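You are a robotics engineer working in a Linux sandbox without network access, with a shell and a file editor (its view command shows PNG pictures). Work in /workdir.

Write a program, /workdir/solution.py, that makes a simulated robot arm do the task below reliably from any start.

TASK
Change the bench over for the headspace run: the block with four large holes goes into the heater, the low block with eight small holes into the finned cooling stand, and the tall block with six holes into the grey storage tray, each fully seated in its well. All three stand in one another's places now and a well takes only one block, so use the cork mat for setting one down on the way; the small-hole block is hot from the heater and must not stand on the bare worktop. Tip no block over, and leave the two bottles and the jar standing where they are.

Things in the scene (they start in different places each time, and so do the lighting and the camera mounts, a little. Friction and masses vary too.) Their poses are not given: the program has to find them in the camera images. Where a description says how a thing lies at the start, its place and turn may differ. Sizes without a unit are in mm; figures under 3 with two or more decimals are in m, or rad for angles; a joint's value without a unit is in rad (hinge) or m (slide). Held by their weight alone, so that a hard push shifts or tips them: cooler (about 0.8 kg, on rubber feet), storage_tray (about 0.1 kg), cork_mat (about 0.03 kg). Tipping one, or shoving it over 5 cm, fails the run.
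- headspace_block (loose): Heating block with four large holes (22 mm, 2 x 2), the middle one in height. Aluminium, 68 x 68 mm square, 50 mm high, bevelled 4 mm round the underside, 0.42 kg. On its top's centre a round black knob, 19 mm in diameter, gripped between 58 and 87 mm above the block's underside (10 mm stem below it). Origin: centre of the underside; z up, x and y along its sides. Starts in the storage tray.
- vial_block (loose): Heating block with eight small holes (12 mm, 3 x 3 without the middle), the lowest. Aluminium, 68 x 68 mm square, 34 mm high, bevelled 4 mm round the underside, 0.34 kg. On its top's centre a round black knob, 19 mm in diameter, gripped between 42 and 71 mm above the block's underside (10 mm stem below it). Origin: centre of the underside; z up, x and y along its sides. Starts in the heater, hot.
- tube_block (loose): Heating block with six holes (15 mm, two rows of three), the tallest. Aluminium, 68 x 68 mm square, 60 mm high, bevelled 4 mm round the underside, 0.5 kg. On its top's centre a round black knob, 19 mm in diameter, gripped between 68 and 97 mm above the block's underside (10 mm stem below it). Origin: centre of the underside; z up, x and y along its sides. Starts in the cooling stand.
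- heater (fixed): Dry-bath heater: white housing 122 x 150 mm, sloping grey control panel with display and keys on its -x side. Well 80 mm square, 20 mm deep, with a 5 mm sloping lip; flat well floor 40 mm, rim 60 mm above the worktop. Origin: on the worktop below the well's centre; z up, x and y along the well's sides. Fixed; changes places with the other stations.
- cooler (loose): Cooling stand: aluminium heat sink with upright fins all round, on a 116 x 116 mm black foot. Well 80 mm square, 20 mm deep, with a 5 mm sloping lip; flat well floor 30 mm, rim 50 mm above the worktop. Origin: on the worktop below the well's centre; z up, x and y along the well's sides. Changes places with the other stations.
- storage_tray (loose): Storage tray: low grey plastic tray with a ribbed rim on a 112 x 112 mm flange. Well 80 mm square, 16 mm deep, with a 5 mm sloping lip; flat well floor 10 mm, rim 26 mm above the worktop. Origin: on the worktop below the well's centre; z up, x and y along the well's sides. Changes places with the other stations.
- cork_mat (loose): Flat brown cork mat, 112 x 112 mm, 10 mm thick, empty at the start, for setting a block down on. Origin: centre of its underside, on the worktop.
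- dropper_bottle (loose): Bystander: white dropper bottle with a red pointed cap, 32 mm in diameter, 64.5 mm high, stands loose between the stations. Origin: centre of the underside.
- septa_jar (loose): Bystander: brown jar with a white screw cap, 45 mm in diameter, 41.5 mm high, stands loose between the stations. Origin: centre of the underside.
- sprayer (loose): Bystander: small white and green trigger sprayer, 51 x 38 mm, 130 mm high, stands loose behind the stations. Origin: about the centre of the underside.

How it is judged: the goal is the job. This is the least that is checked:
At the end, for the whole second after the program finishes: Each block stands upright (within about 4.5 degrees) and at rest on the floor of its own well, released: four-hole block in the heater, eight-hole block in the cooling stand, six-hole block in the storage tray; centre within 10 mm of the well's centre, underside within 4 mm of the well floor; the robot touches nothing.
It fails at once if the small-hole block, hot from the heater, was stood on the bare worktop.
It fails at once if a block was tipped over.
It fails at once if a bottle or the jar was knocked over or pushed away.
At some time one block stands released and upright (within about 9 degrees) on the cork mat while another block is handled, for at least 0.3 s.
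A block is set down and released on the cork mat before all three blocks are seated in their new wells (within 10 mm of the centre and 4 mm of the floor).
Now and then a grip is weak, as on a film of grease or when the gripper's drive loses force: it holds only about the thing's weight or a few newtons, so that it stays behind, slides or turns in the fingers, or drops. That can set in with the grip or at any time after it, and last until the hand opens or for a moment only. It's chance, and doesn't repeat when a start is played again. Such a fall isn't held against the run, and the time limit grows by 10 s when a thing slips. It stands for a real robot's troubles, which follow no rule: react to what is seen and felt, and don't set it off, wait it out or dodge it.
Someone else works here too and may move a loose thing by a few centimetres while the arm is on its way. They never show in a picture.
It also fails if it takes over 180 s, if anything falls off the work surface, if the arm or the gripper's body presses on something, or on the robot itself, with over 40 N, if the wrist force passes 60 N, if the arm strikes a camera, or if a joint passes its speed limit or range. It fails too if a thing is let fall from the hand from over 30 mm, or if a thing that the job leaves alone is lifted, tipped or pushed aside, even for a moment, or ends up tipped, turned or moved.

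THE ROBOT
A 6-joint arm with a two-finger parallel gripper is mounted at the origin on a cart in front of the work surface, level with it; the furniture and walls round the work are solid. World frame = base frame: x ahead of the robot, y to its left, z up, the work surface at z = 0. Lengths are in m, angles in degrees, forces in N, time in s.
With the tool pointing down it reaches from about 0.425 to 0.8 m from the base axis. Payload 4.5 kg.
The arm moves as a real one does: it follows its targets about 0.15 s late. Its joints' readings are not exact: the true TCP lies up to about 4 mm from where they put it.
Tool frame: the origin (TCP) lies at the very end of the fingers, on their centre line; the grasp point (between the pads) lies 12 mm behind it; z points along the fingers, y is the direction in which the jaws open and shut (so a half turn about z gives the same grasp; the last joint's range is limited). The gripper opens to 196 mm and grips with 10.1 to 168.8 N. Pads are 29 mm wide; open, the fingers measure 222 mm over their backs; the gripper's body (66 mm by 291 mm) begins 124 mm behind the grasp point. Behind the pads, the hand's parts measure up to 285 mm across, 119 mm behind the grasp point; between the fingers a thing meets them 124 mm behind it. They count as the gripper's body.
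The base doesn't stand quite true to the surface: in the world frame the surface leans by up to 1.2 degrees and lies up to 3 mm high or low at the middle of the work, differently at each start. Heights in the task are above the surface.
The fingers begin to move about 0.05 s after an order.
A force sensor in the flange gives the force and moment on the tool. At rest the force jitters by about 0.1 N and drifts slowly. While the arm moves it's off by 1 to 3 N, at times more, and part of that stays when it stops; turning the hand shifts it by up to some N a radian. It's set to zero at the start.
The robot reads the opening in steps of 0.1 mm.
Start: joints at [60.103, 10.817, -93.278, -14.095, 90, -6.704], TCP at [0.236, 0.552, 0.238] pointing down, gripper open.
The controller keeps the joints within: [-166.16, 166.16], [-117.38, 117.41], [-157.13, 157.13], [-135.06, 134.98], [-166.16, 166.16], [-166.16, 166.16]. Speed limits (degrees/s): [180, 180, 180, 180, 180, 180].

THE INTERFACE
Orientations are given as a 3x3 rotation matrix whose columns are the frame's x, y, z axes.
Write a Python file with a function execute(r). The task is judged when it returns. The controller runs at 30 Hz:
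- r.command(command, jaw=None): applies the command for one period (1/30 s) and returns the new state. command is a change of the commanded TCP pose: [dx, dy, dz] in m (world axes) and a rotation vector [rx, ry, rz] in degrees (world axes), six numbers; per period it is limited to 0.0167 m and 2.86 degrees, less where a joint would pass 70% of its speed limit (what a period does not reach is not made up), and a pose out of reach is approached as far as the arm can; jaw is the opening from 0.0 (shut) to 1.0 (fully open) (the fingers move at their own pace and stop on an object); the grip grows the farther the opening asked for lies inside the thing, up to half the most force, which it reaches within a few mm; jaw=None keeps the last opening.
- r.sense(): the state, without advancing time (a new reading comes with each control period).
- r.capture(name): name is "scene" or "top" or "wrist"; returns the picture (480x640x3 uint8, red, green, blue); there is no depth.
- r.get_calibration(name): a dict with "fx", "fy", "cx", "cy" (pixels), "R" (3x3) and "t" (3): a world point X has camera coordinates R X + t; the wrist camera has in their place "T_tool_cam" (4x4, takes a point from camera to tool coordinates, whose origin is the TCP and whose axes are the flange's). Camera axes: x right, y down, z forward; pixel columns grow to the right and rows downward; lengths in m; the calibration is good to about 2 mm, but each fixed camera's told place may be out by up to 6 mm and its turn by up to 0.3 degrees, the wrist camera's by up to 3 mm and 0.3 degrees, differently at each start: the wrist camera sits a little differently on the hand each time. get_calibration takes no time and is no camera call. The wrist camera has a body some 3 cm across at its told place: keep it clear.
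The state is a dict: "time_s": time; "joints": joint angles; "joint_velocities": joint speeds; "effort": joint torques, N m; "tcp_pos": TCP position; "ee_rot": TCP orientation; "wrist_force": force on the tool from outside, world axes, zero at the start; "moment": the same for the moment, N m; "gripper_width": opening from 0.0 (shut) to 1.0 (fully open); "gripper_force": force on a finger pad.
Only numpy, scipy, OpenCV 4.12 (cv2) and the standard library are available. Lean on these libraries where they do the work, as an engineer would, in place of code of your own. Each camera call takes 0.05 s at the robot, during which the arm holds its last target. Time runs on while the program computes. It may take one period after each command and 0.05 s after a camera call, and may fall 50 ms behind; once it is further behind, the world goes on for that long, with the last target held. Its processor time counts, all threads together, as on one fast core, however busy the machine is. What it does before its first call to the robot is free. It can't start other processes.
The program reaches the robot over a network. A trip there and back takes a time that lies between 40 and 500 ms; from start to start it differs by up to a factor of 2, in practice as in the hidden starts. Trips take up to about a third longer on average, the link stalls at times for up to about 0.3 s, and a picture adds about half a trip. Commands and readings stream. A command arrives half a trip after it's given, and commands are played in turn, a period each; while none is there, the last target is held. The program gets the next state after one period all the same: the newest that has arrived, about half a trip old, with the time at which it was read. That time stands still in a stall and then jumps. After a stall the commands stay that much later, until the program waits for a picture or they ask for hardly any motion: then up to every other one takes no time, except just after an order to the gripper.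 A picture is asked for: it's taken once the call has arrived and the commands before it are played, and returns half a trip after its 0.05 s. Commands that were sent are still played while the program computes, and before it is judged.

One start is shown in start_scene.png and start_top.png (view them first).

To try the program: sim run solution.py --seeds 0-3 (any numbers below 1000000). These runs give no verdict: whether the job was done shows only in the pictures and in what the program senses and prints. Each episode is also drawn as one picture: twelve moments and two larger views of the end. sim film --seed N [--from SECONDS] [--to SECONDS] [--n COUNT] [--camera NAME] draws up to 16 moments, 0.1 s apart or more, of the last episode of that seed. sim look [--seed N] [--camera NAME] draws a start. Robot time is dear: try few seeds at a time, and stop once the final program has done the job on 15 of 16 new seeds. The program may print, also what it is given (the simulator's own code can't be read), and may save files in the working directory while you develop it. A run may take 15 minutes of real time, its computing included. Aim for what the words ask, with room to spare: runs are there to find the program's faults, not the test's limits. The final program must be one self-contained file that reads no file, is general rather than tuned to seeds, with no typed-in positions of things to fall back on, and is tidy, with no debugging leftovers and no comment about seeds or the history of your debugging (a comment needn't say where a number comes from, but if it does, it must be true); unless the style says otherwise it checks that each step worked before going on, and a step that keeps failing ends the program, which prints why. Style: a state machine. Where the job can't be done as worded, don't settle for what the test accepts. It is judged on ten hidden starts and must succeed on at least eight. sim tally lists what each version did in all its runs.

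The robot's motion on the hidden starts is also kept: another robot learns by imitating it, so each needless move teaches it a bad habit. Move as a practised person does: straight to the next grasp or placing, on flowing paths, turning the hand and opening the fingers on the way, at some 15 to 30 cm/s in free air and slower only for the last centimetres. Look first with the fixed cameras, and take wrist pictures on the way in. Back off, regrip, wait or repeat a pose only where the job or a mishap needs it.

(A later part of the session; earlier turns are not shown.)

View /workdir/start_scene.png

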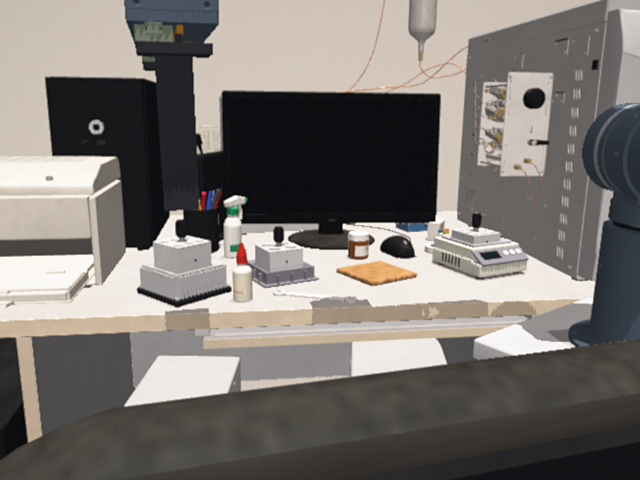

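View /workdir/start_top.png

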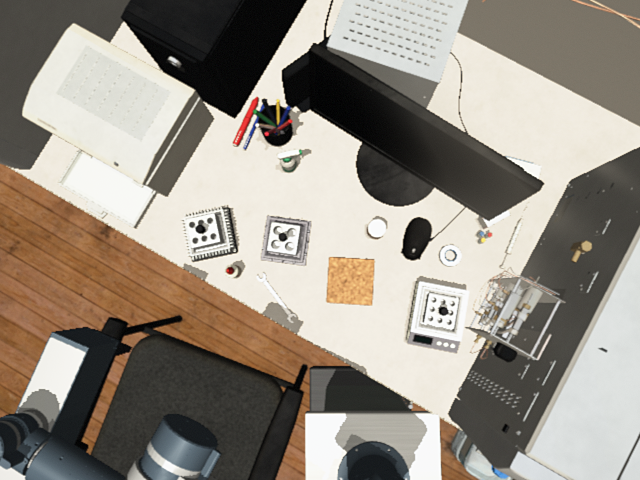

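```bash
cd /workdir; cat > p1.py <<'E'
"""Change three heating blocks over between heater, cooling stand and storage tray.

The top camera finds the layout. One wrist picture on the way into each grasp and each
placing refines it, by fitting edge models of the things to the picture. A state machine
(ChangeOver) runs the job. Lengths are in m, except where mm is stated; angles in degrees.
"""
import itertools
from dataclasses import dataclass

import cv2
import numpy as np
from scipy import ndimage
from scipy.spatial import ConvexHull
from scipy.spatial.transform import Rotation

cv2.setNumThreads(1)

MM = 1e-3
RATE = 30
UP = np.array([0.0, 0.0, 1.0])

HEIGHT = {"headspace": 0.050, "vial": 0.034, "tube": 0.060}
START = {"headspace": "tray", "vial": "heater", "tube": "cooler"}
GOAL = {"headspace": "heater", "vial": "cooler", "tube": "tray"}
FLOOR = {"heater": 0.040, "cooler": 0.030, "tray": 0.010, "mat": 0.010}
RIM = {"heater": 0.060, "cooler": 0.050, "tray": 0.026, "mat": 0.010}
KNOB_WIDTH = 0.019
KNOB_FOOT, KNOB_GRIP, KNOB_TOP = 0.008, 0.025, 0.037     # above a block's top face


class JobFailed(Exception):
    """The job cannot go on; the message says why."""


# ---------------------------------------------------------------- poses
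# A pose is [x, y, z, yaw, pitch, roll]; a frame is the matching 4 x 4 matrix.

def frame(pose):
    pose = np.asarray(pose, float)
    T = np.zeros(pose.shape[:-1] + (4, 4))
    T[..., :3, :3] = Rotation.from_euler("ZYX", pose[..., 3:], degrees=True).as_matrix()
    T[..., :3, 3] = pose[..., :3]
    T[..., 3, 3] = 1
    return T


def pose_of(T):
    return np.r_[T[:3, 3], Rotation.from_matrix(T[:3, :3]).as_euler("ZYX", degrees=True)]


def apply(T, points):
    return points @ T[:3, :3].T + T[:3, 3]


def raised(pose, dz):
    return pose + np.array([0, 0, dz, 0, 0, 0])


def tilt(pose):
    return np.degrees(np.arccos(min(1.0, frame(pose)[2, 2])))


def wrap(angle, period):
    return (angle + period / 2) % period - period / 2


def apart(a, b):
    """Horizontal distance."""
    return np.linalg.norm(a[..., :2] - b[..., :2], axis=-1)


def corners(low, high):
    return np.array(list(itertools.product(*zip(low, high))), float)


# ---------------------------------------------------------------- edge models (built in mm)
# An edge sample is a row: point, direction, and 1 if the outline is dark inside, else 0.
# Outlines run anticlockwise seen from above.

def line(a, b, dark=0, step=4.0):
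    a, b = np.array(a, float), np.array(b, float)
    length = np.linalg.norm(b - a)
    n = max(1, round(length / step))
    points = a + np.outer((np.arange(n) + 0.5) / n, b - a)
    return np.c_[points * MM, np.tile((b - a) / length, (n, 1)), np.full(n, dark)]


def outline(points, dark=0, step=4.0):
    return np.vstack([line(a, b, dark, step) for a, b in zip(points, np.roll(points, -1, 0))])


def square(half, z, dark=0, step=4.0):
    return outline([(half, -half, z), (half, half, z), (-half, half, z), (-half, -half, z)],
                   dark, step)


def arc(x, y, z, radius, dark=1, start=0.0, span=2 * np.pi):
    n = round(radius * span / 3)
    a = start + span * (np.arange(n) + 0.5) / n
    points = np.c_[x + radius * np.cos(a), y + radius * np.sin(a), np.full(n, z)]
    return np.c_[points * MM, -np.sin(a), np.cos(a), np.zeros(n), np.full(n, dark)]


def all_round(edges):
    """The edges, repeated on all four sides."""
    edges = np.vstack(edges)
    turns = [frame([0, 0, 0, yaw, 0, 0]) for yaw in (0, 90, 180, 270)]
    return np.vstack([np.c_[apply(T, edges[:, :3]), apply(T, edges[:, 3:6]), edges[:, 6]]
                      for T in turns])


def slab(half, bottom, top):
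    return (-half, -half, bottom), (half, half, top)


def walls(inner, outer, top):
    return [((inner, -outer, 0), (outer, outer, top)), ((-outer, -outer, 0), (-inner, outer, top)),
            ((-outer, inner, 0), (outer, outer, top)), ((-outer, -outer, 0), (outer, -inner, top))]


class Shape:
    """The edges of a thing, and the boxes of it that can hide them."""

    def __init__(self, edges, boxes, knob_on=None):
        self.edges = np.vstack(edges)
        self.boxes = np.array(boxes, float) * MM
        self.knob_on = knob_on

    def visible_edges(self, eye):
        """The edge samples seen from a point given in the thing's own frame."""
        points = self.edges[:, None, None, :3]
        boxes = self.boxes + np.array([[0.2], [-0.2]]) * MM
        crossings = (boxes - points) / (eye - points + 1e-12)
        enter, leave = crossings.min(2).max(2), crossings.max(2).min(2)
        edges = self.edges[~((enter < leave) & (leave > 0)).any(1)]
        return edges if self.knob_on is None else np.vstack([edges, self.knob_outline(eye)])

    def knob_outline(self, eye):
        foot, top = (self.knob_on + KNOB_FOOT) / MM, (self.knob_on + KNOB_TOP) / MM
        radius = KNOB_WIDTH / 2 / MM
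        side = np.arctan2(eye[1], eye[0]) + np.pi / 2
        x, y = radius * np.cos(side), radius * np.sin(side)
        return np.vstack([arc(0, 0, top, radius, 1, side, np.pi),
                          arc(0, 0, foot, radius, 1, side - np.pi, np.pi),
                          line((x, y, foot), (x, y, top), 1, 10),
                          line((-x, -y, top), (-x, -y, foot), 1, 10)])

    def solids(self, pose):
        return [apply(frame(pose), corners(*box)) for box in self.boxes]


def block_shape(name, holes, diameter):
    top = HEIGHT[name] / MM
    edges = [square(34, top), all_round([line((34, 34, 22), (34, 34, top), step=8)])]
    edges += [arc(x, y, top, diameter / 2) for x, y in holes]
    knob = slab(9.5, top + KNOB_FOOT / MM, top + KNOB_TOP / MM)
    return Shape(edges, [slab(34, 2, top), knob], HEIGHT[name])


def station_shape(name, outer, edges, boxes):
    rim, floor = RIM[name] / MM, FLOOR[name] / MM
    well = [square(40, floor), square(40, rim - 5), square(45, rim), square(outer, rim)]
    return Shape(well + edges, walls(40, outer, rim - 5) + walls(45, outer, rim) + boxes)


def heater_shape():
    def panel(x, y):
        return x, y, 56 + (x + 59) * 0.75

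    edges = [square(59, 57),
             line(panel(-87, 59), panel(-87, -59), 1),
             outline([panel(-64, 5), panel(-64, 48), panel(-82, 48), panel(-82, 5)], 1)]
    return station_shape("heater", 49, edges, walls(45, 59, 57))


def cooler_shape():
    fins = [line((48, y + side, 48), (56, y + side, 48), step=8)
            for y in np.arange(-44, 45, 8) for side in (-1.1, 1.1)]
    return station_shape("cooler", 47, [square(58, 4, 1, 2), all_round(fins)], walls(45, 53, 46))


def tray_shape():
    return station_shape("tray", 49, [square(56, 2, 1, 2)], [])


SHAPE = {
    "headspace": block_shape("headspace", itertools.product((-16.5, 16.5), repeat=2), 22),
    "vial": block_shape("vial", filter(any, itertools.product((-21, 0, 21), repeat=2)), 12),
    "tube": block_shape("tube", itertools.product((-19, 19), (-21, 0, 21)), 15),
    "heater": heater_shape(),
    "cooler": cooler_shape(),
    "tray": tray_shape(),
}


class MatShape:
    """The outline of the cork mat: the lower edge of a side that is seen, else the upper."""

    @staticmethod
    def visible_edges(eye):
        edges = square(56, FLOOR["mat"] / MM, 1, 2)
        facing = np.sum(np.cross(edges[:, 3:6], UP) * (eye - edges[:, :3]), 1) > 0
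        edges[facing, 2] = 0
        return edges


SHAPE["mat"] = MatShape()


# ---------------------------------------------------------------- vision

@dataclass
class Fit:
    pose: np.ndarray
    score: float        # share of the model's visible edges found in the picture


class View:
    """One calibrated picture, in which things can be located."""

    BINS = 16           # edge directions told apart in the coarse search
    CONTRAST = 2.5      # grey levels per pixel at which an edge counts half

    def __init__(self, image, calibration, world_to_camera):
        self.image = image
        self.focal = np.array([calibration["fx"], calibration["fy"]])
        self.centre = np.array([calibration["cx"], calibration["cy"]])
        self.T = world_to_camera
        self.eye = np.linalg.inv(world_to_camera)[:3, 3]
        self.hidden = np.zeros(image.shape[:2], np.uint8)
        cv2.rectangle(self.hidden, (0, 0), (image.shape[1] - 1, image.shape[0] - 1), 1, 5)
        red, green, blue = cv2.split(image.astype(np.float32))
        self.grey = (red + green + blue) / 3
        self.orange = (red - blue) / (red + 10)
        self._gradients = {}

    def project(self, points):
        p = apply(self.T, points)
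        return p[..., :2] / p[..., 2:] * self.focal + self.centre

    def at_height(self, pixels, z):
        pixels = np.reshape(pixels, (-1, 2))
        rays = np.c_[(pixels - self.centre) / self.focal, np.ones(len(pixels))] @ self.T[:3, :3]
        return self.eye + rays * (z - self.eye[2]) / rays[:, 2:]

    def hide(self, solids):
        """Leave out of later fits whatever these convex solids cover."""
        for solid in solids:
            hull = cv2.convexHull(np.round(self.project(solid)).astype(np.int32))
            cv2.fillConvexPoly(self.hidden, hull, 1)
            cv2.polylines(self.hidden, [hull], True, 1, 6)

    def gradient(self, name):
        """Cork is told by its colour, all else by brightness."""
        cork = name == "mat"
        if cork not in self._gradients:
            channel = -25 * self.orange if cork else self.grey
            self._gradients[cork] = cv2.merge([cv2.Scharr(channel, -1, 1, 0, scale=1 / 32),
                                               cv2.Scharr(channel, -1, 0, 1, scale=1 / 32)])
        return self._gradients[cork]

    def _edges(self, name, pose):
        """Visible samples: world points, pixels, outward image normals, dark-inside flags."""
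        T = frame(pose)
        edges = SHAPE[name].visible_edges(apply(np.linalg.inv(T), self.eye))
        points = apply(T, edges[:, :3])
        pixels = self.project(points)
        along = self.project(apply(T, edges[:, :3] + MM * edges[:, 3:6])) - pixels
        normals = np.c_[-along[:, 1], along[:, 0]]
        normals /= np.linalg.norm(normals, axis=1, keepdims=True) + 1e-12
        return points, pixels, normals, edges[:, 6] > 0

    def _responses(self, name, low, high, spread):
        """Per direction, how near each pixel lies to an edge: signed maps, then unsigned."""
        window = np.s_[low[1]:high[1], low[0]:high[0]]
        size, angle = cv2.cartToPolar(*cv2.split(self.gradient(name)[window]))
        hidden = self.hidden[window] > 0
        strength = (255 * size ** 2 / (size ** 2 + self.CONTRAST ** 2) * ~hidden).astype(np.uint8)
        sector = (angle * self.BINS / (2 * np.pi)).astype(np.uint8) % self.BINS
        kernel = np.ones((spread, spread), np.uint8)
        signed = np.array([
            cv2.blur(cv2.dilate(strength * ((sector == k) | (sector == (k - 1) % self.BINS)),
                                kernel), (3, 3)) for k in range(self.BINS)])
        maps = np.concatenate([signed, np.maximum(signed, np.roll(signed, self.BINS // 2, 0))])
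        return np.where(hidden, np.uint8(70), maps)

    def _search(self, name, guess, reach, turn, lifts, count):
        """The best distinct poses on a grid round the guess."""
        step = 0.003
        side = np.arange(-round(reach / step), round(reach / step) + 1) * step
        shifts = np.stack(np.meshgrid(side, side, lifts, indexing="ij"), -1).reshape(-1, 3)
        turns = np.arange(-round(turn / 5), round(turn / 5) + 1) * 5.0
        room = reach + 0.09
        span = self.project(guess[:3] + corners((-room, -room, 0), (room, room, 0.08)))
        size = np.array(self.hidden.shape[::-1])
        low = np.clip(span.min(0).astype(int), 0, size - 8)
        high = np.clip(span.max(0).astype(int), low + 8, size)
        step_pixels = step * self.focal[0] / np.linalg.norm(guess[:3] - self.eye)
        maps = self._responses(name, low, high, 3 if step_pixels > 2 else 1)
        _, rows, columns = maps.shape
        lens = np.diag(np.r_[self.focal, 1])
        lens[:2, 2] = self.centre - low + 0.5
        moves = (shifts @ self.T[:3, :3].T @ lens.T).astype(np.float32).T[:, :, None]
        scores = []
        for yaw in turns:
            points, _, normals, dark = self._edges(name, guess + [0, 0, 0, yaw, 0, 0])
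            some = np.linspace(0, len(points) - 1, 160).astype(int)
            sector = np.round(np.arctan2(normals[:, 1], normals[:, 0]) * self.BINS / (2 * np.pi))
            layer = (sector % self.BINS + self.BINS * ~dark).astype(np.int32)[some]
            u, v, w = (apply(self.T, points[some]) @ lens.T).astype(np.float32).T[:, None] + moves
            u = np.clip(u / w, 0, columns - 1).astype(np.int32)
            v = np.clip(v / w, 0, rows - 1).astype(np.int32)
            scores.append(maps.take((layer * rows + v) * columns + u).sum(1, dtype=np.int32))
        scores = np.reshape(scores, (len(turns), len(side), len(side), len(lifts)))
        peaks = np.flatnonzero(scores == ndimage.maximum_filter(scores, 3))
        peaks = peaks[np.argsort(-scores.flat[peaks])[:count]]
        return [guess + np.r_[shifts[i % len(shifts)], turns[i // len(shifts)], 0, 0]
                for i in peaks]

    def _match(self, name, pose, reach):
        """For each visible sample, the offset to a picture edge along its normal and a weight."""
        points, pixels, normals, dark = self._edges(name, pose)
        clear = ndimage.map_coordinates(self.hidden, pixels.T[::-1], order=0, cval=1) == 0
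        if clear.sum() < 25:
            return None
        points, pixels, normals, dark = points[clear], pixels[clear], normals[clear], dark[clear]
        steps = np.arange(-reach - 0.5, reach + 0.6, 0.5)
        grid = (pixels[:, None] + steps[:, None] * normals[:, None]).astype(np.float32)
        g = cv2.remap(self.gradient(name), grid, None, cv2.INTER_CUBIC)
        slope = np.einsum("nsk,nk->ns", g, normals)
        slope = np.where(dark[:, None], np.maximum(slope, 0), np.abs(slope))
        aligned = slope ** 2 / (g[..., 0] ** 2 + g[..., 1] ** 2 + 1e-6)
        before, here, after = slope[:, :-2], slope[:, 1:-1], slope[:, 2:]
        weight = (here > before) * (here >= after) * aligned[:, 1:-1] ** 4
        weight *= here ** 2 / (here ** 2 + self.CONTRAST ** 2)
        nearness = np.exp(-(steps[1:-1] / reach) ** 2)
        best = np.arange(len(points)), np.argmax(weight * nearness, 1)
        bend = np.minimum(before[best] - 2 * here[best] + after[best], -1e-6)
        offsets = steps[1:-1][best[1]] + np.clip((before[best] - after[best]) / bend / 4, -1, 1)
        return points, pixels, normals, offsets, weight[best]

    def _refine(self, name, pose, z_slack, tilts):
        """Robust Gauss-Newton steps that pull the model's edges onto the picture's."""
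        z_expected = pose[2]
        damping = np.array([0.02, 0.02, 0, 0.05, 0.05, 0.05])       # steps are in mm and degrees
        damping[3:5] += 0 if tilts else 1e6
        z_weight = (0.5 * MM / z_slack) ** 2
        for reach in (3, 3, 2, 2, 2, 1.5, 1.5, 1.5) if tilts else (3, 2, 1.5, 1.5, 1.5):
            match = self._match(name, pose, reach)
            if match is None:
                return Fit(pose, 0.0)
            points, pixels, normals, offsets, weights = match
            moved = [points + MM * axis for axis in np.eye(3)]
            moved += [points + np.radians(np.cross(axis, points - pose[:3])) for axis in np.eye(3)]
            J = np.sum((self.project(np.array(moved)) - pixels) * normals, 2)
            weighted = J * weights / (1 + (3 * offsets / reach) ** 2)
            A, b = weighted @ J.T + np.diag(damping), weighted @ offsets
            A[2, 2] += z_weight
            b[2] += z_weight * (z_expected - pose[2]) / MM
            step = np.linalg.solve(A, b)
            T = frame(pose)
            T[:3, :3] = Rotation.from_rotvec(step[3:], degrees=True).as_matrix() @ T[:3, :3]
            T[:3, 3] += step[:3] * MM
            pose = pose_of(T)
        return Fit(pose, np.sum(weights * np.exp(-offsets ** 2)) / (len(weights) + 10))

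    def locate(self, name, guess, reach, turn, z_slack, lifts=(0.0,), tilts=False, tries=3):
        """Best fit within `reach` and `turn` of the guess, tried at each of the `lifts`."""
        starts = self._search(name, guess, reach, turn, lifts, tries)
        return max((self._refine(name, pose, z_slack, tilts) for pose in starts),
                   key=lambda fit: fit.score)


def in_work_area(points):
    radius = np.hypot(points[:, 0], points[:, 1])
    return (radius > 0.36) & (radius < 0.82) & (points[:, 0] > 1.1 * np.abs(points[:, 1]))


def knob_pixels(top, count):
    """The spots in the top picture most like a knob: dark, and brighter all round."""
    level = np.log(cv2.GaussianBlur(top.image.max(2).astype(np.float32), (0, 0), 1) + 10)
    angles = np.arange(16) * np.pi / 8
    spots = np.argwhere(level < cv2.blur(level, (21, 21)) - 0.3)
    spots = spots[in_work_area(top.at_height(spots[:, ::-1], 0.1))]
    ring = spots[:, None] + 8.5 * np.c_[np.sin(angles), np.cos(angles)]
    around = np.sort(ndimage.map_coordinates(level, ring.T, order=1, mode="nearest"), 0)
    likeness = np.zeros_like(level)
    likeness[tuple(spots.T)] = around[:5].mean(0) - cv2.blur(level, (5, 5))[tuple(spots.T)]
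    peaks = np.argwhere((likeness > 0.25) & (likeness == cv2.dilate(likeness, np.ones((21, 21)))))
    return peaks[np.argsort(-likeness[tuple(peaks.T)])[:count], ::-1]


def find_stations(top):
    """Poses of the three blocks and of the stations they start in."""
    options = []
    for pixel in knob_pixels(top, 4):
        options.append({})
        for block, station in START.items():
            knob = top.at_height(pixel, FLOOR[station] + HEIGHT[block] + KNOB_GRIP)[0]
            guess = np.r_[knob[:2], 0, 0, 0, 0]
            base = top.locate(station, guess, 0.006, 30, 0.0002, tries=1)
            guess[2:4] = FLOOR[station], base.pose[3]
            options[-1][block] = top.locate(block, guess, 0.003, 10, 0.0002, tries=1), base
    if len(options) < len(START):
        raise JobFailed("the top camera does not show three blocks")
    chosen = max(itertools.permutations(options, len(START)),
                 key=lambda order: sum(fit.score for block, option in zip(START, order)
                                       for fit in option[block]))
    return {name: fit.pose for block, option in zip(START, chosen)
            for name, fit in zip((block, START[block]), option[block])}


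def find_mat(top):
    orange = cv2.morphologyEx((top.orange > 0.36).astype(np.uint8), cv2.MORPH_OPEN,
                              np.ones((7, 7), np.uint8))
    _, _, stats, centres = cv2.connectedComponentsWithStats(orange)
    share = stats[:, cv2.CC_STAT_AREA] / (0.112 * top.focal[0] / top.eye[2]) ** 2
    spots = top.at_height(centres, FLOOR["mat"])
    fits = [top.locate("mat", np.r_[spot[:2], 0, 0, 0, 0], 0.021, 45, 0.0002, tries=1)
            for spot in spots[(share > 0.4) & (share < 1.5) & in_work_area(spots)]]
    if not fits:
        raise JobFailed("the top camera does not show the cork mat")
    return max(fits, key=lambda fit: fit.score).pose


def find_sprayer(top):
    """Points on whatever is green like the sprayer's head."""
    red, green, blue = cv2.split(top.image.astype(np.float32))
    mask = (green > 1.3 * red + 8) & (green > blue + 5)
    centres = cv2.connectedComponentsWithStats(mask.astype(np.uint8))[3][1:]
    return top.at_height(centres, 0.1)

E
cat > t1.py <<'E'
import pickle,time,sys
from p1 import *
np.set_printoptions(precision=3,suppress=True,linewidth=200)
def draw(v,items,S):
    im=cv2.resize(v.image[...,::-1],None,fx=S,fy=S,interpolation=cv2.INTER_CUBIC)
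    col=dict(heater=(0,0,255),cooler=(255,0,0),tray=(0,200,0),mat=(255,0,255))
    for n,p in items:
        for q in v._edges(n,p)[1]: cv2.circle(im,tuple(np.round((q+.5)*S-.5).astype(int).tolist()),1,col.get(n,(0,220,255)),-1)
    return im
if __name__=='__main__':
  o=[]
  for s in range(32):
    im,c=pickle.load(open(f'd/s{s}.pkl','rb'))['top'];T=np.eye(4);T[:3,:3]=c['R'];T[:3,3]=c['t']
    t=time.process_time();v=View(im,c,T);L=[];lo=v.locate
    def loc(*a,**k):
        f=lo(*a,**k);L.append(f.score);return f
    v.locate=loc
    P=find_stations(v);M=np.reshape(L,(-1,3,2)).sum(2);P['mat']=find_mat(v);g=find_sprayer(v)
    print(s,round(time.process_time()-t,2),*M.round(2),round(L[-1],2),np.array([P[k][3] for k in P]).round())
    im=draw(v,P.items(),2)
    for q in v.project(g):cv2.circle(im,tuple((q*2).astype(int).tolist()),12,(0,255,0),2)
    o.append(cv2.resize(im[240:740,320:1020],None,fx=.55,fy=.55,interpolation=cv2.INTER_AREA))
  o+=[o[0]*0]*3
  cv2.imwrite('v.png',np.vstack([np.hstack(o[i:i+5]) for i in range(0,35,5)]))
E
OPENBLAS_NUM_THREADS=1 python3 t1.py
cat > t2.py <<'E'
from t1 import *
log,pics=pickle.load(open('d/exp.pkl','rb'))
pos={'cooler':(.5757,.3636),'tray':(.4808,.149),'heater':(.422,.0015)};B={v:k for k,v in START.items()}
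o=[]
for tag,n,im,c,s,i in pics:
    if n!='wrist':continue
    nm,k=tag.split('_');b=B[nm]
    if k=='grip':continue
    T=np.eye(4);T[:3,:3]=s['ee_rot'];T[:3,3]=s['tcp_pos'];t=time.process_time();v=View(im,c,np.linalg.inv(T@c['T_tool_cam']));w=s['gripper_width']*.098
    f=np.vstack([corners((-.015,w,0),(.015,w+.013,0)),corners((-.015,w,-.13),(.015,w+.021,-.13))])
    v.hide([apply(T,x) for x in (f,f*[1,-1,1],corners((-.1,-.15,-.133),(.033,.15,-.133)))])
    g=np.r_[pos[nm],0,0,0,0]
    gb=raised(g,FLOOR[nm]) if k in('full','lean') else np.r_[s['tcp_pos']-[0,0,HEIGHT[b]+.01],0,0,0]
    fb=v.locate(b,gb,.048,20,.01);ft=v.locate(b,gb,.006,10,.01,tilts=True,tries=1);v.hide(SHAPE[b].solids(fb.pose));fs=v.locate(nm,g,.048,20,.01)
    S=[1e3,1e3,1e3,1,1,1]
    print(tag,round(time.process_time()-t,2),((fb.pose-gb)*S)[:4].round(1),round(fb.score,2),((fs.pose-g)*S)[:4].round(1),round(fs.score,2),((ft.pose-gb)*S).round(1),round(ft.score,2))
    o.append(cv2.resize(draw(v,[(b,fb.pose),(nm,fs.pose)],3)[240:900,600:1260],(490,490),interpolation=cv2.INTER_AREA))
cv2.imwrite('v2.png',np.vstack([np.hstack(o[i:i+4]) for i in (0,4,8)]))
E
OPENBLAS_NUM_THREADS=1 python3 t2.py
```

View /workdir/v.png

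View /workdir/v2.png

```text
0 0.95 [0.8  1.08 0.77] [0.76 0.84 1.16] [1.19 0.86 0.92] [0.31 0.25 0.32] 0.67 [-13. -12. -10. -11.   4.   5.  -6.]
1 0.79 [0.82 1.24 0.91] [0.68 0.87 1.1 ] [1.23 0.87 0.94] [0.3 0.3 0.3] 0.7 [ 0.  1. 10. 10. -3. -1. -8.]
2 0.7 [0.66 0.85 1.16] [0.78 1.27 0.9 ] [1.28 0.92 0.84] [0.23 0.23 0.25] 0.73 [ -8.  -8. -10. -10.  -9. -10.   2.]
3 0.64 [0.84 1.23 0.93] [0.7  0.78 1.07] [1.19 0.88 1.01] [0.32 0.31 0.33] 0.63 [  2.   1.   2.   2. -10.  -9.   6.]
4 0.66 [0.83 1.07 0.79] [1.26 0.93 0.87] [0.67 0.66 0.97] [0.34 0.38 0.38] 0.67 [  1.  -0. -10. -10.  -7.  -7.   7.]
5 0.64 [1.36 0.93 0.97] [0.82 1.08 0.87] [0.84 0.91 1.18] [0.18 0.23 0.19] 0.58 [ -7.  -6.  -6.  -5. -12. -11. -14.]
6 0.72 [1.08 0.86 0.94] [0.85 1.14 0.95] [0.82 0.92 1.25] [0.2  0.2  0.22] 0.66 [ 6.  8. -4. -3. -4. -4.  2.]
7 0.65 [0.86 1.2  0.9 ] [1.3  0.93 0.91] [0.8  0.9  1.16] [0.16 0.21 0.18] 0.68 [-6. -5. -6. -6.  7.  8. -3.]
8 0.7 [0.81 1.12 0.85] [1.28 0.87 0.98] [0.83 0.99 1.2 ] [0.24 0.23 0.23] 0.67 [-7. -5.  6.  6. -4. -4.  2.]
9 0.66 [0.85 1.27 0.93] [1.06 0.86 0.91] [0.77 0.83 1.16] [0.35 0.34 0.36] 0.68 [ -9. -10.   7.   6.  10.   9.  -9.]
10 0.87 [0.88 1.17 0.96] [1.32 0.84 0.94] [0.67 0.85 1.1 ] [0.36 0.35 0.31] 0.69 [-3. -4. -9. -9.  7.  7. 10.]
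11 0.68 [0.85 1.26 0.89] [1.38 0.93 0.91] [0.89 0.92 1.23] [0.18 0.24 0.24] 0.68 [ -1.   0. -12. -11.  -9.  -9.   4.]
12 0.8 [0.72 0.81 1.04] [0.74 1.09 0.82] [1.33 0.9  0.93] [0.25 0.22 0.24] 0.7 [ 2.  1. -7. -8. -9. -7. 12.]
13 0.61 [0.93 1.27 0.94] [0.82 0.89 1.19] [1.08 0.88 0.84] [0.34 0.34 0.38] 0.7 [  8.   6.  -7.  -6. -12. -11.   2.]
14 0.63 [0.77 1.19 0.85] [1.46 0.95 0.97] [0.67 0.82 1.1 ] [0.39 0.38 0.38] 0.72 [-8. -9.  8.  8.  6.  6. -7.]
15 0.67 [0.88 1.13 0.94] [0.78 0.83 1.18] [1.2  0.67 0.7 ] [0.3  0.28 0.29] 0.68 [  9.   9. -11. -10.  -3.  -3.   4.]
16 0.7 [0.84 1.14 0.89] [0.78 0.98 1.17] [1.31 0.94 0.96] [0.27 0.25 0.27] 0.69 [ 4.  4. -2. -4.  9.  8.  9.]
17 0.68 [0.75 1.02 0.81] [0.84 0.91 1.2 ] [1.25 0.95 0.82] [0.27 0.26 0.25] 0.64 [ 2.  3. -4. -3.  4.  3. -3.]
18 0.82 [0.75 1.16 0.87] [1.31 0.91 0.94] [0.82 0.93 1.1 ] [0.31 0.35 0.29] 0.62 [  6.   5. -10. -10.   3.   1. -14.]
19 0.69 [0.76 0.87 1.16] [1.3  0.89 1.02] [0.83 1.24 0.91] [0.23 0.18 0.23] 0.62 [ -3.  -1. -10. -10.  -0.   1.  -1.]
20 0.62 [0.74 0.92 1.15] [0.87 1.21 0.88] [0.18 0.22 0.22] [0.29 0.27 0.28] 0.69 [-16.  -4.   0.   0.  11.  11.  -2.]
21 0.6 [0.84 1.19 0.85] [0.73 0.94 1.07] [0.29 0.24 0.3 ] [1.16 0.99 0.94] 0.65 [  4.   6.  -9. -10. -10. -10.  -6.]
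22 0.6 [0.86 1.19 0.93] [0.8  0.94 1.24] [1.3  0.89 0.84] [0.3  0.3  0.29] 0.72 [-12. -11.   5.   4.   7.   8.  -9.]
23 0.62 [0.7  1.25 0.8 ] [0.89 1.04 1.3 ] [1.32 0.91 0.89] [0.32 0.29 0.32] 0.71 [ -3.  -4.  -8. -10.  -5.  -6. -17.]
24 0.63 [0.84 1.13 0.93] [0.79 0.94 1.17] [1.3  0.91 0.82] [0.19 0.2  0.23] 0.53 [ -1.  -2.  -1.  -0. -10. -10. -19.]
25 0.62 [0.84 1.31 0.96] [0.83 0.94 1.25] [1.34 0.81 0.82] [0.31 0.3  0.35] 0.6 [ 9. 10. -3. -4.  8.  6.  6.]
26 0.62 [1.36 0.96 0.96] [0.8  1.12 0.97] [0.83 0.95 1.19] [0.26 0.25 0.24] 0.66 [-2. -4.  5.  5. -8. -8. -8.]
27 0.6 [0.79 1.13 0.81] [0.81 0.88 1.21] [1.23 0.95 0.96] [0.21 0.21 0.22] 0.71 [-6. -7. -5. -4. -7. -6.  2.]
28 0.75 [0.69 1.15 0.88] [1.29 0.91 0.9 ] [0.6  0.72 1.05] [0.22 0.26 0.2 ] 0.7 [  7.   7. -11. -11.  12.  10. -13.]
29 0.78 [0.87 0.96 1.23] [0.86 1.1  0.87] [1.27 0.88 0.97] [0.2  0.25 0.23] 0.68 [ 2.  3. -5. -5. -2. -2. -6.]
30 0.6 [0.83 1.23 0.95] [1.39 0.84 0.85] [0.81 0.95 1.22] [0.19 0.19 0.19] 0.63 [ 4.  3.  3.  1. -9. -9.  2.]
31 0.67 [0.86 1.16 0.84] [0.19 0.33 0.29] [1.22 0.9  0.8 ] [0.8  0.97 1.15] 0.71 [ 11.  11.  -1.  -1.  -7.  -6. -12.]
cooler_full 0.19 [ 1.4  1.5  8.  -7.8] 0.62 [-10.    5.9  -2.7  -7.2] 0.48 [ 1.3  0.5  8.1 -7.7 -0.  -1. ] 0.63
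cooler_lean 0.18 [ 0.2  1.1  6.8 -7.9] 0.6 [ 0.1  4.2  5.7 -6.6] 0.53 [ 0.3 -1.   5.9 -7.6 -0.5 -1.6] 0.63
cooler_held 0.18 [ 2.5 -1.1  2.8 -7.1] 0.54 [ 0.2  4.6  9.3 -6.9] 0.59 [ 3.1  0.   2.3 -7.2 -0.5  1.2] 0.55
cooler_empty 0.18 [ 2.4 -1.1  2.5 -7.1] 0.53 [ 0.2  3.   4.7 -6.2] 0.43 [ 3.4  0.4  1.8 -7.2 -0.8  1.6] 0.54
tray_full 0.15 [ 1.   0.7  3.6 -6.1] 0.59 [ 0.8  1.5  3.3 -7.6] 0.66 [ 1.2 -0.2  3.7 -6.  -0.4 -1. ] 0.6
tray_lean 0.15 [ 1.3  1.2  1.3 -6.4] 0.63 [ 0.9  1.7  1.7 -7.8] 0.63 [ 0.7 -0.2  0.3 -6.3  0.2 -1.1] 0.64
tray_held 0.16 [ 2.9 -0.2 -1.9 -6.1] 0.51 [ 1.2  2.7  4.9 -7.7] 0.64 [ 3.2  0.  -1.9 -6.  -0.3  0.3] 0.51
tray_empty 0.17 [ 2.9 -0.2 -2.1 -6. ] 0.51 [ 1.2  1.9  2.9 -7.5] 0.63 [ 3.   0.1 -2.4 -5.9 -0.1  0.4] 0.51
heater_full 0.17 [ 0.6  0.1  0.9 -5.7] 0.6 [ 0.5 -0.9 -2.5 -5.1] 0.58 [ 0.9 -0.9  2.  -5.5 -0.5 -1.7] 0.62
heater_lean 0.17 [ 1.9  2.4  1.2 -5.8] 0.64 [ 3.2  4.3  0.3 -4.5] 0.51 [ 1.3  1.  -0.8 -5.6 -0.  -1. ] 0.67
heater_held 0.17 [ 3.7  4.   7.1 -6.2] 0.31 [ 2.2  0.6 -1.8 -4.4] 0.62 [-0.9  4.9 10.4 -6.5  8.9  0.3] 0.36
heater_empty 0.18 [ 3.1  0.1 -5.5 -5.5] 0.52 [ 2.1  0.  -1.2 -4.2] 0.68 [ 3.7  2.8 -7.  -5.3 -0.5  4.3] 0.55
```

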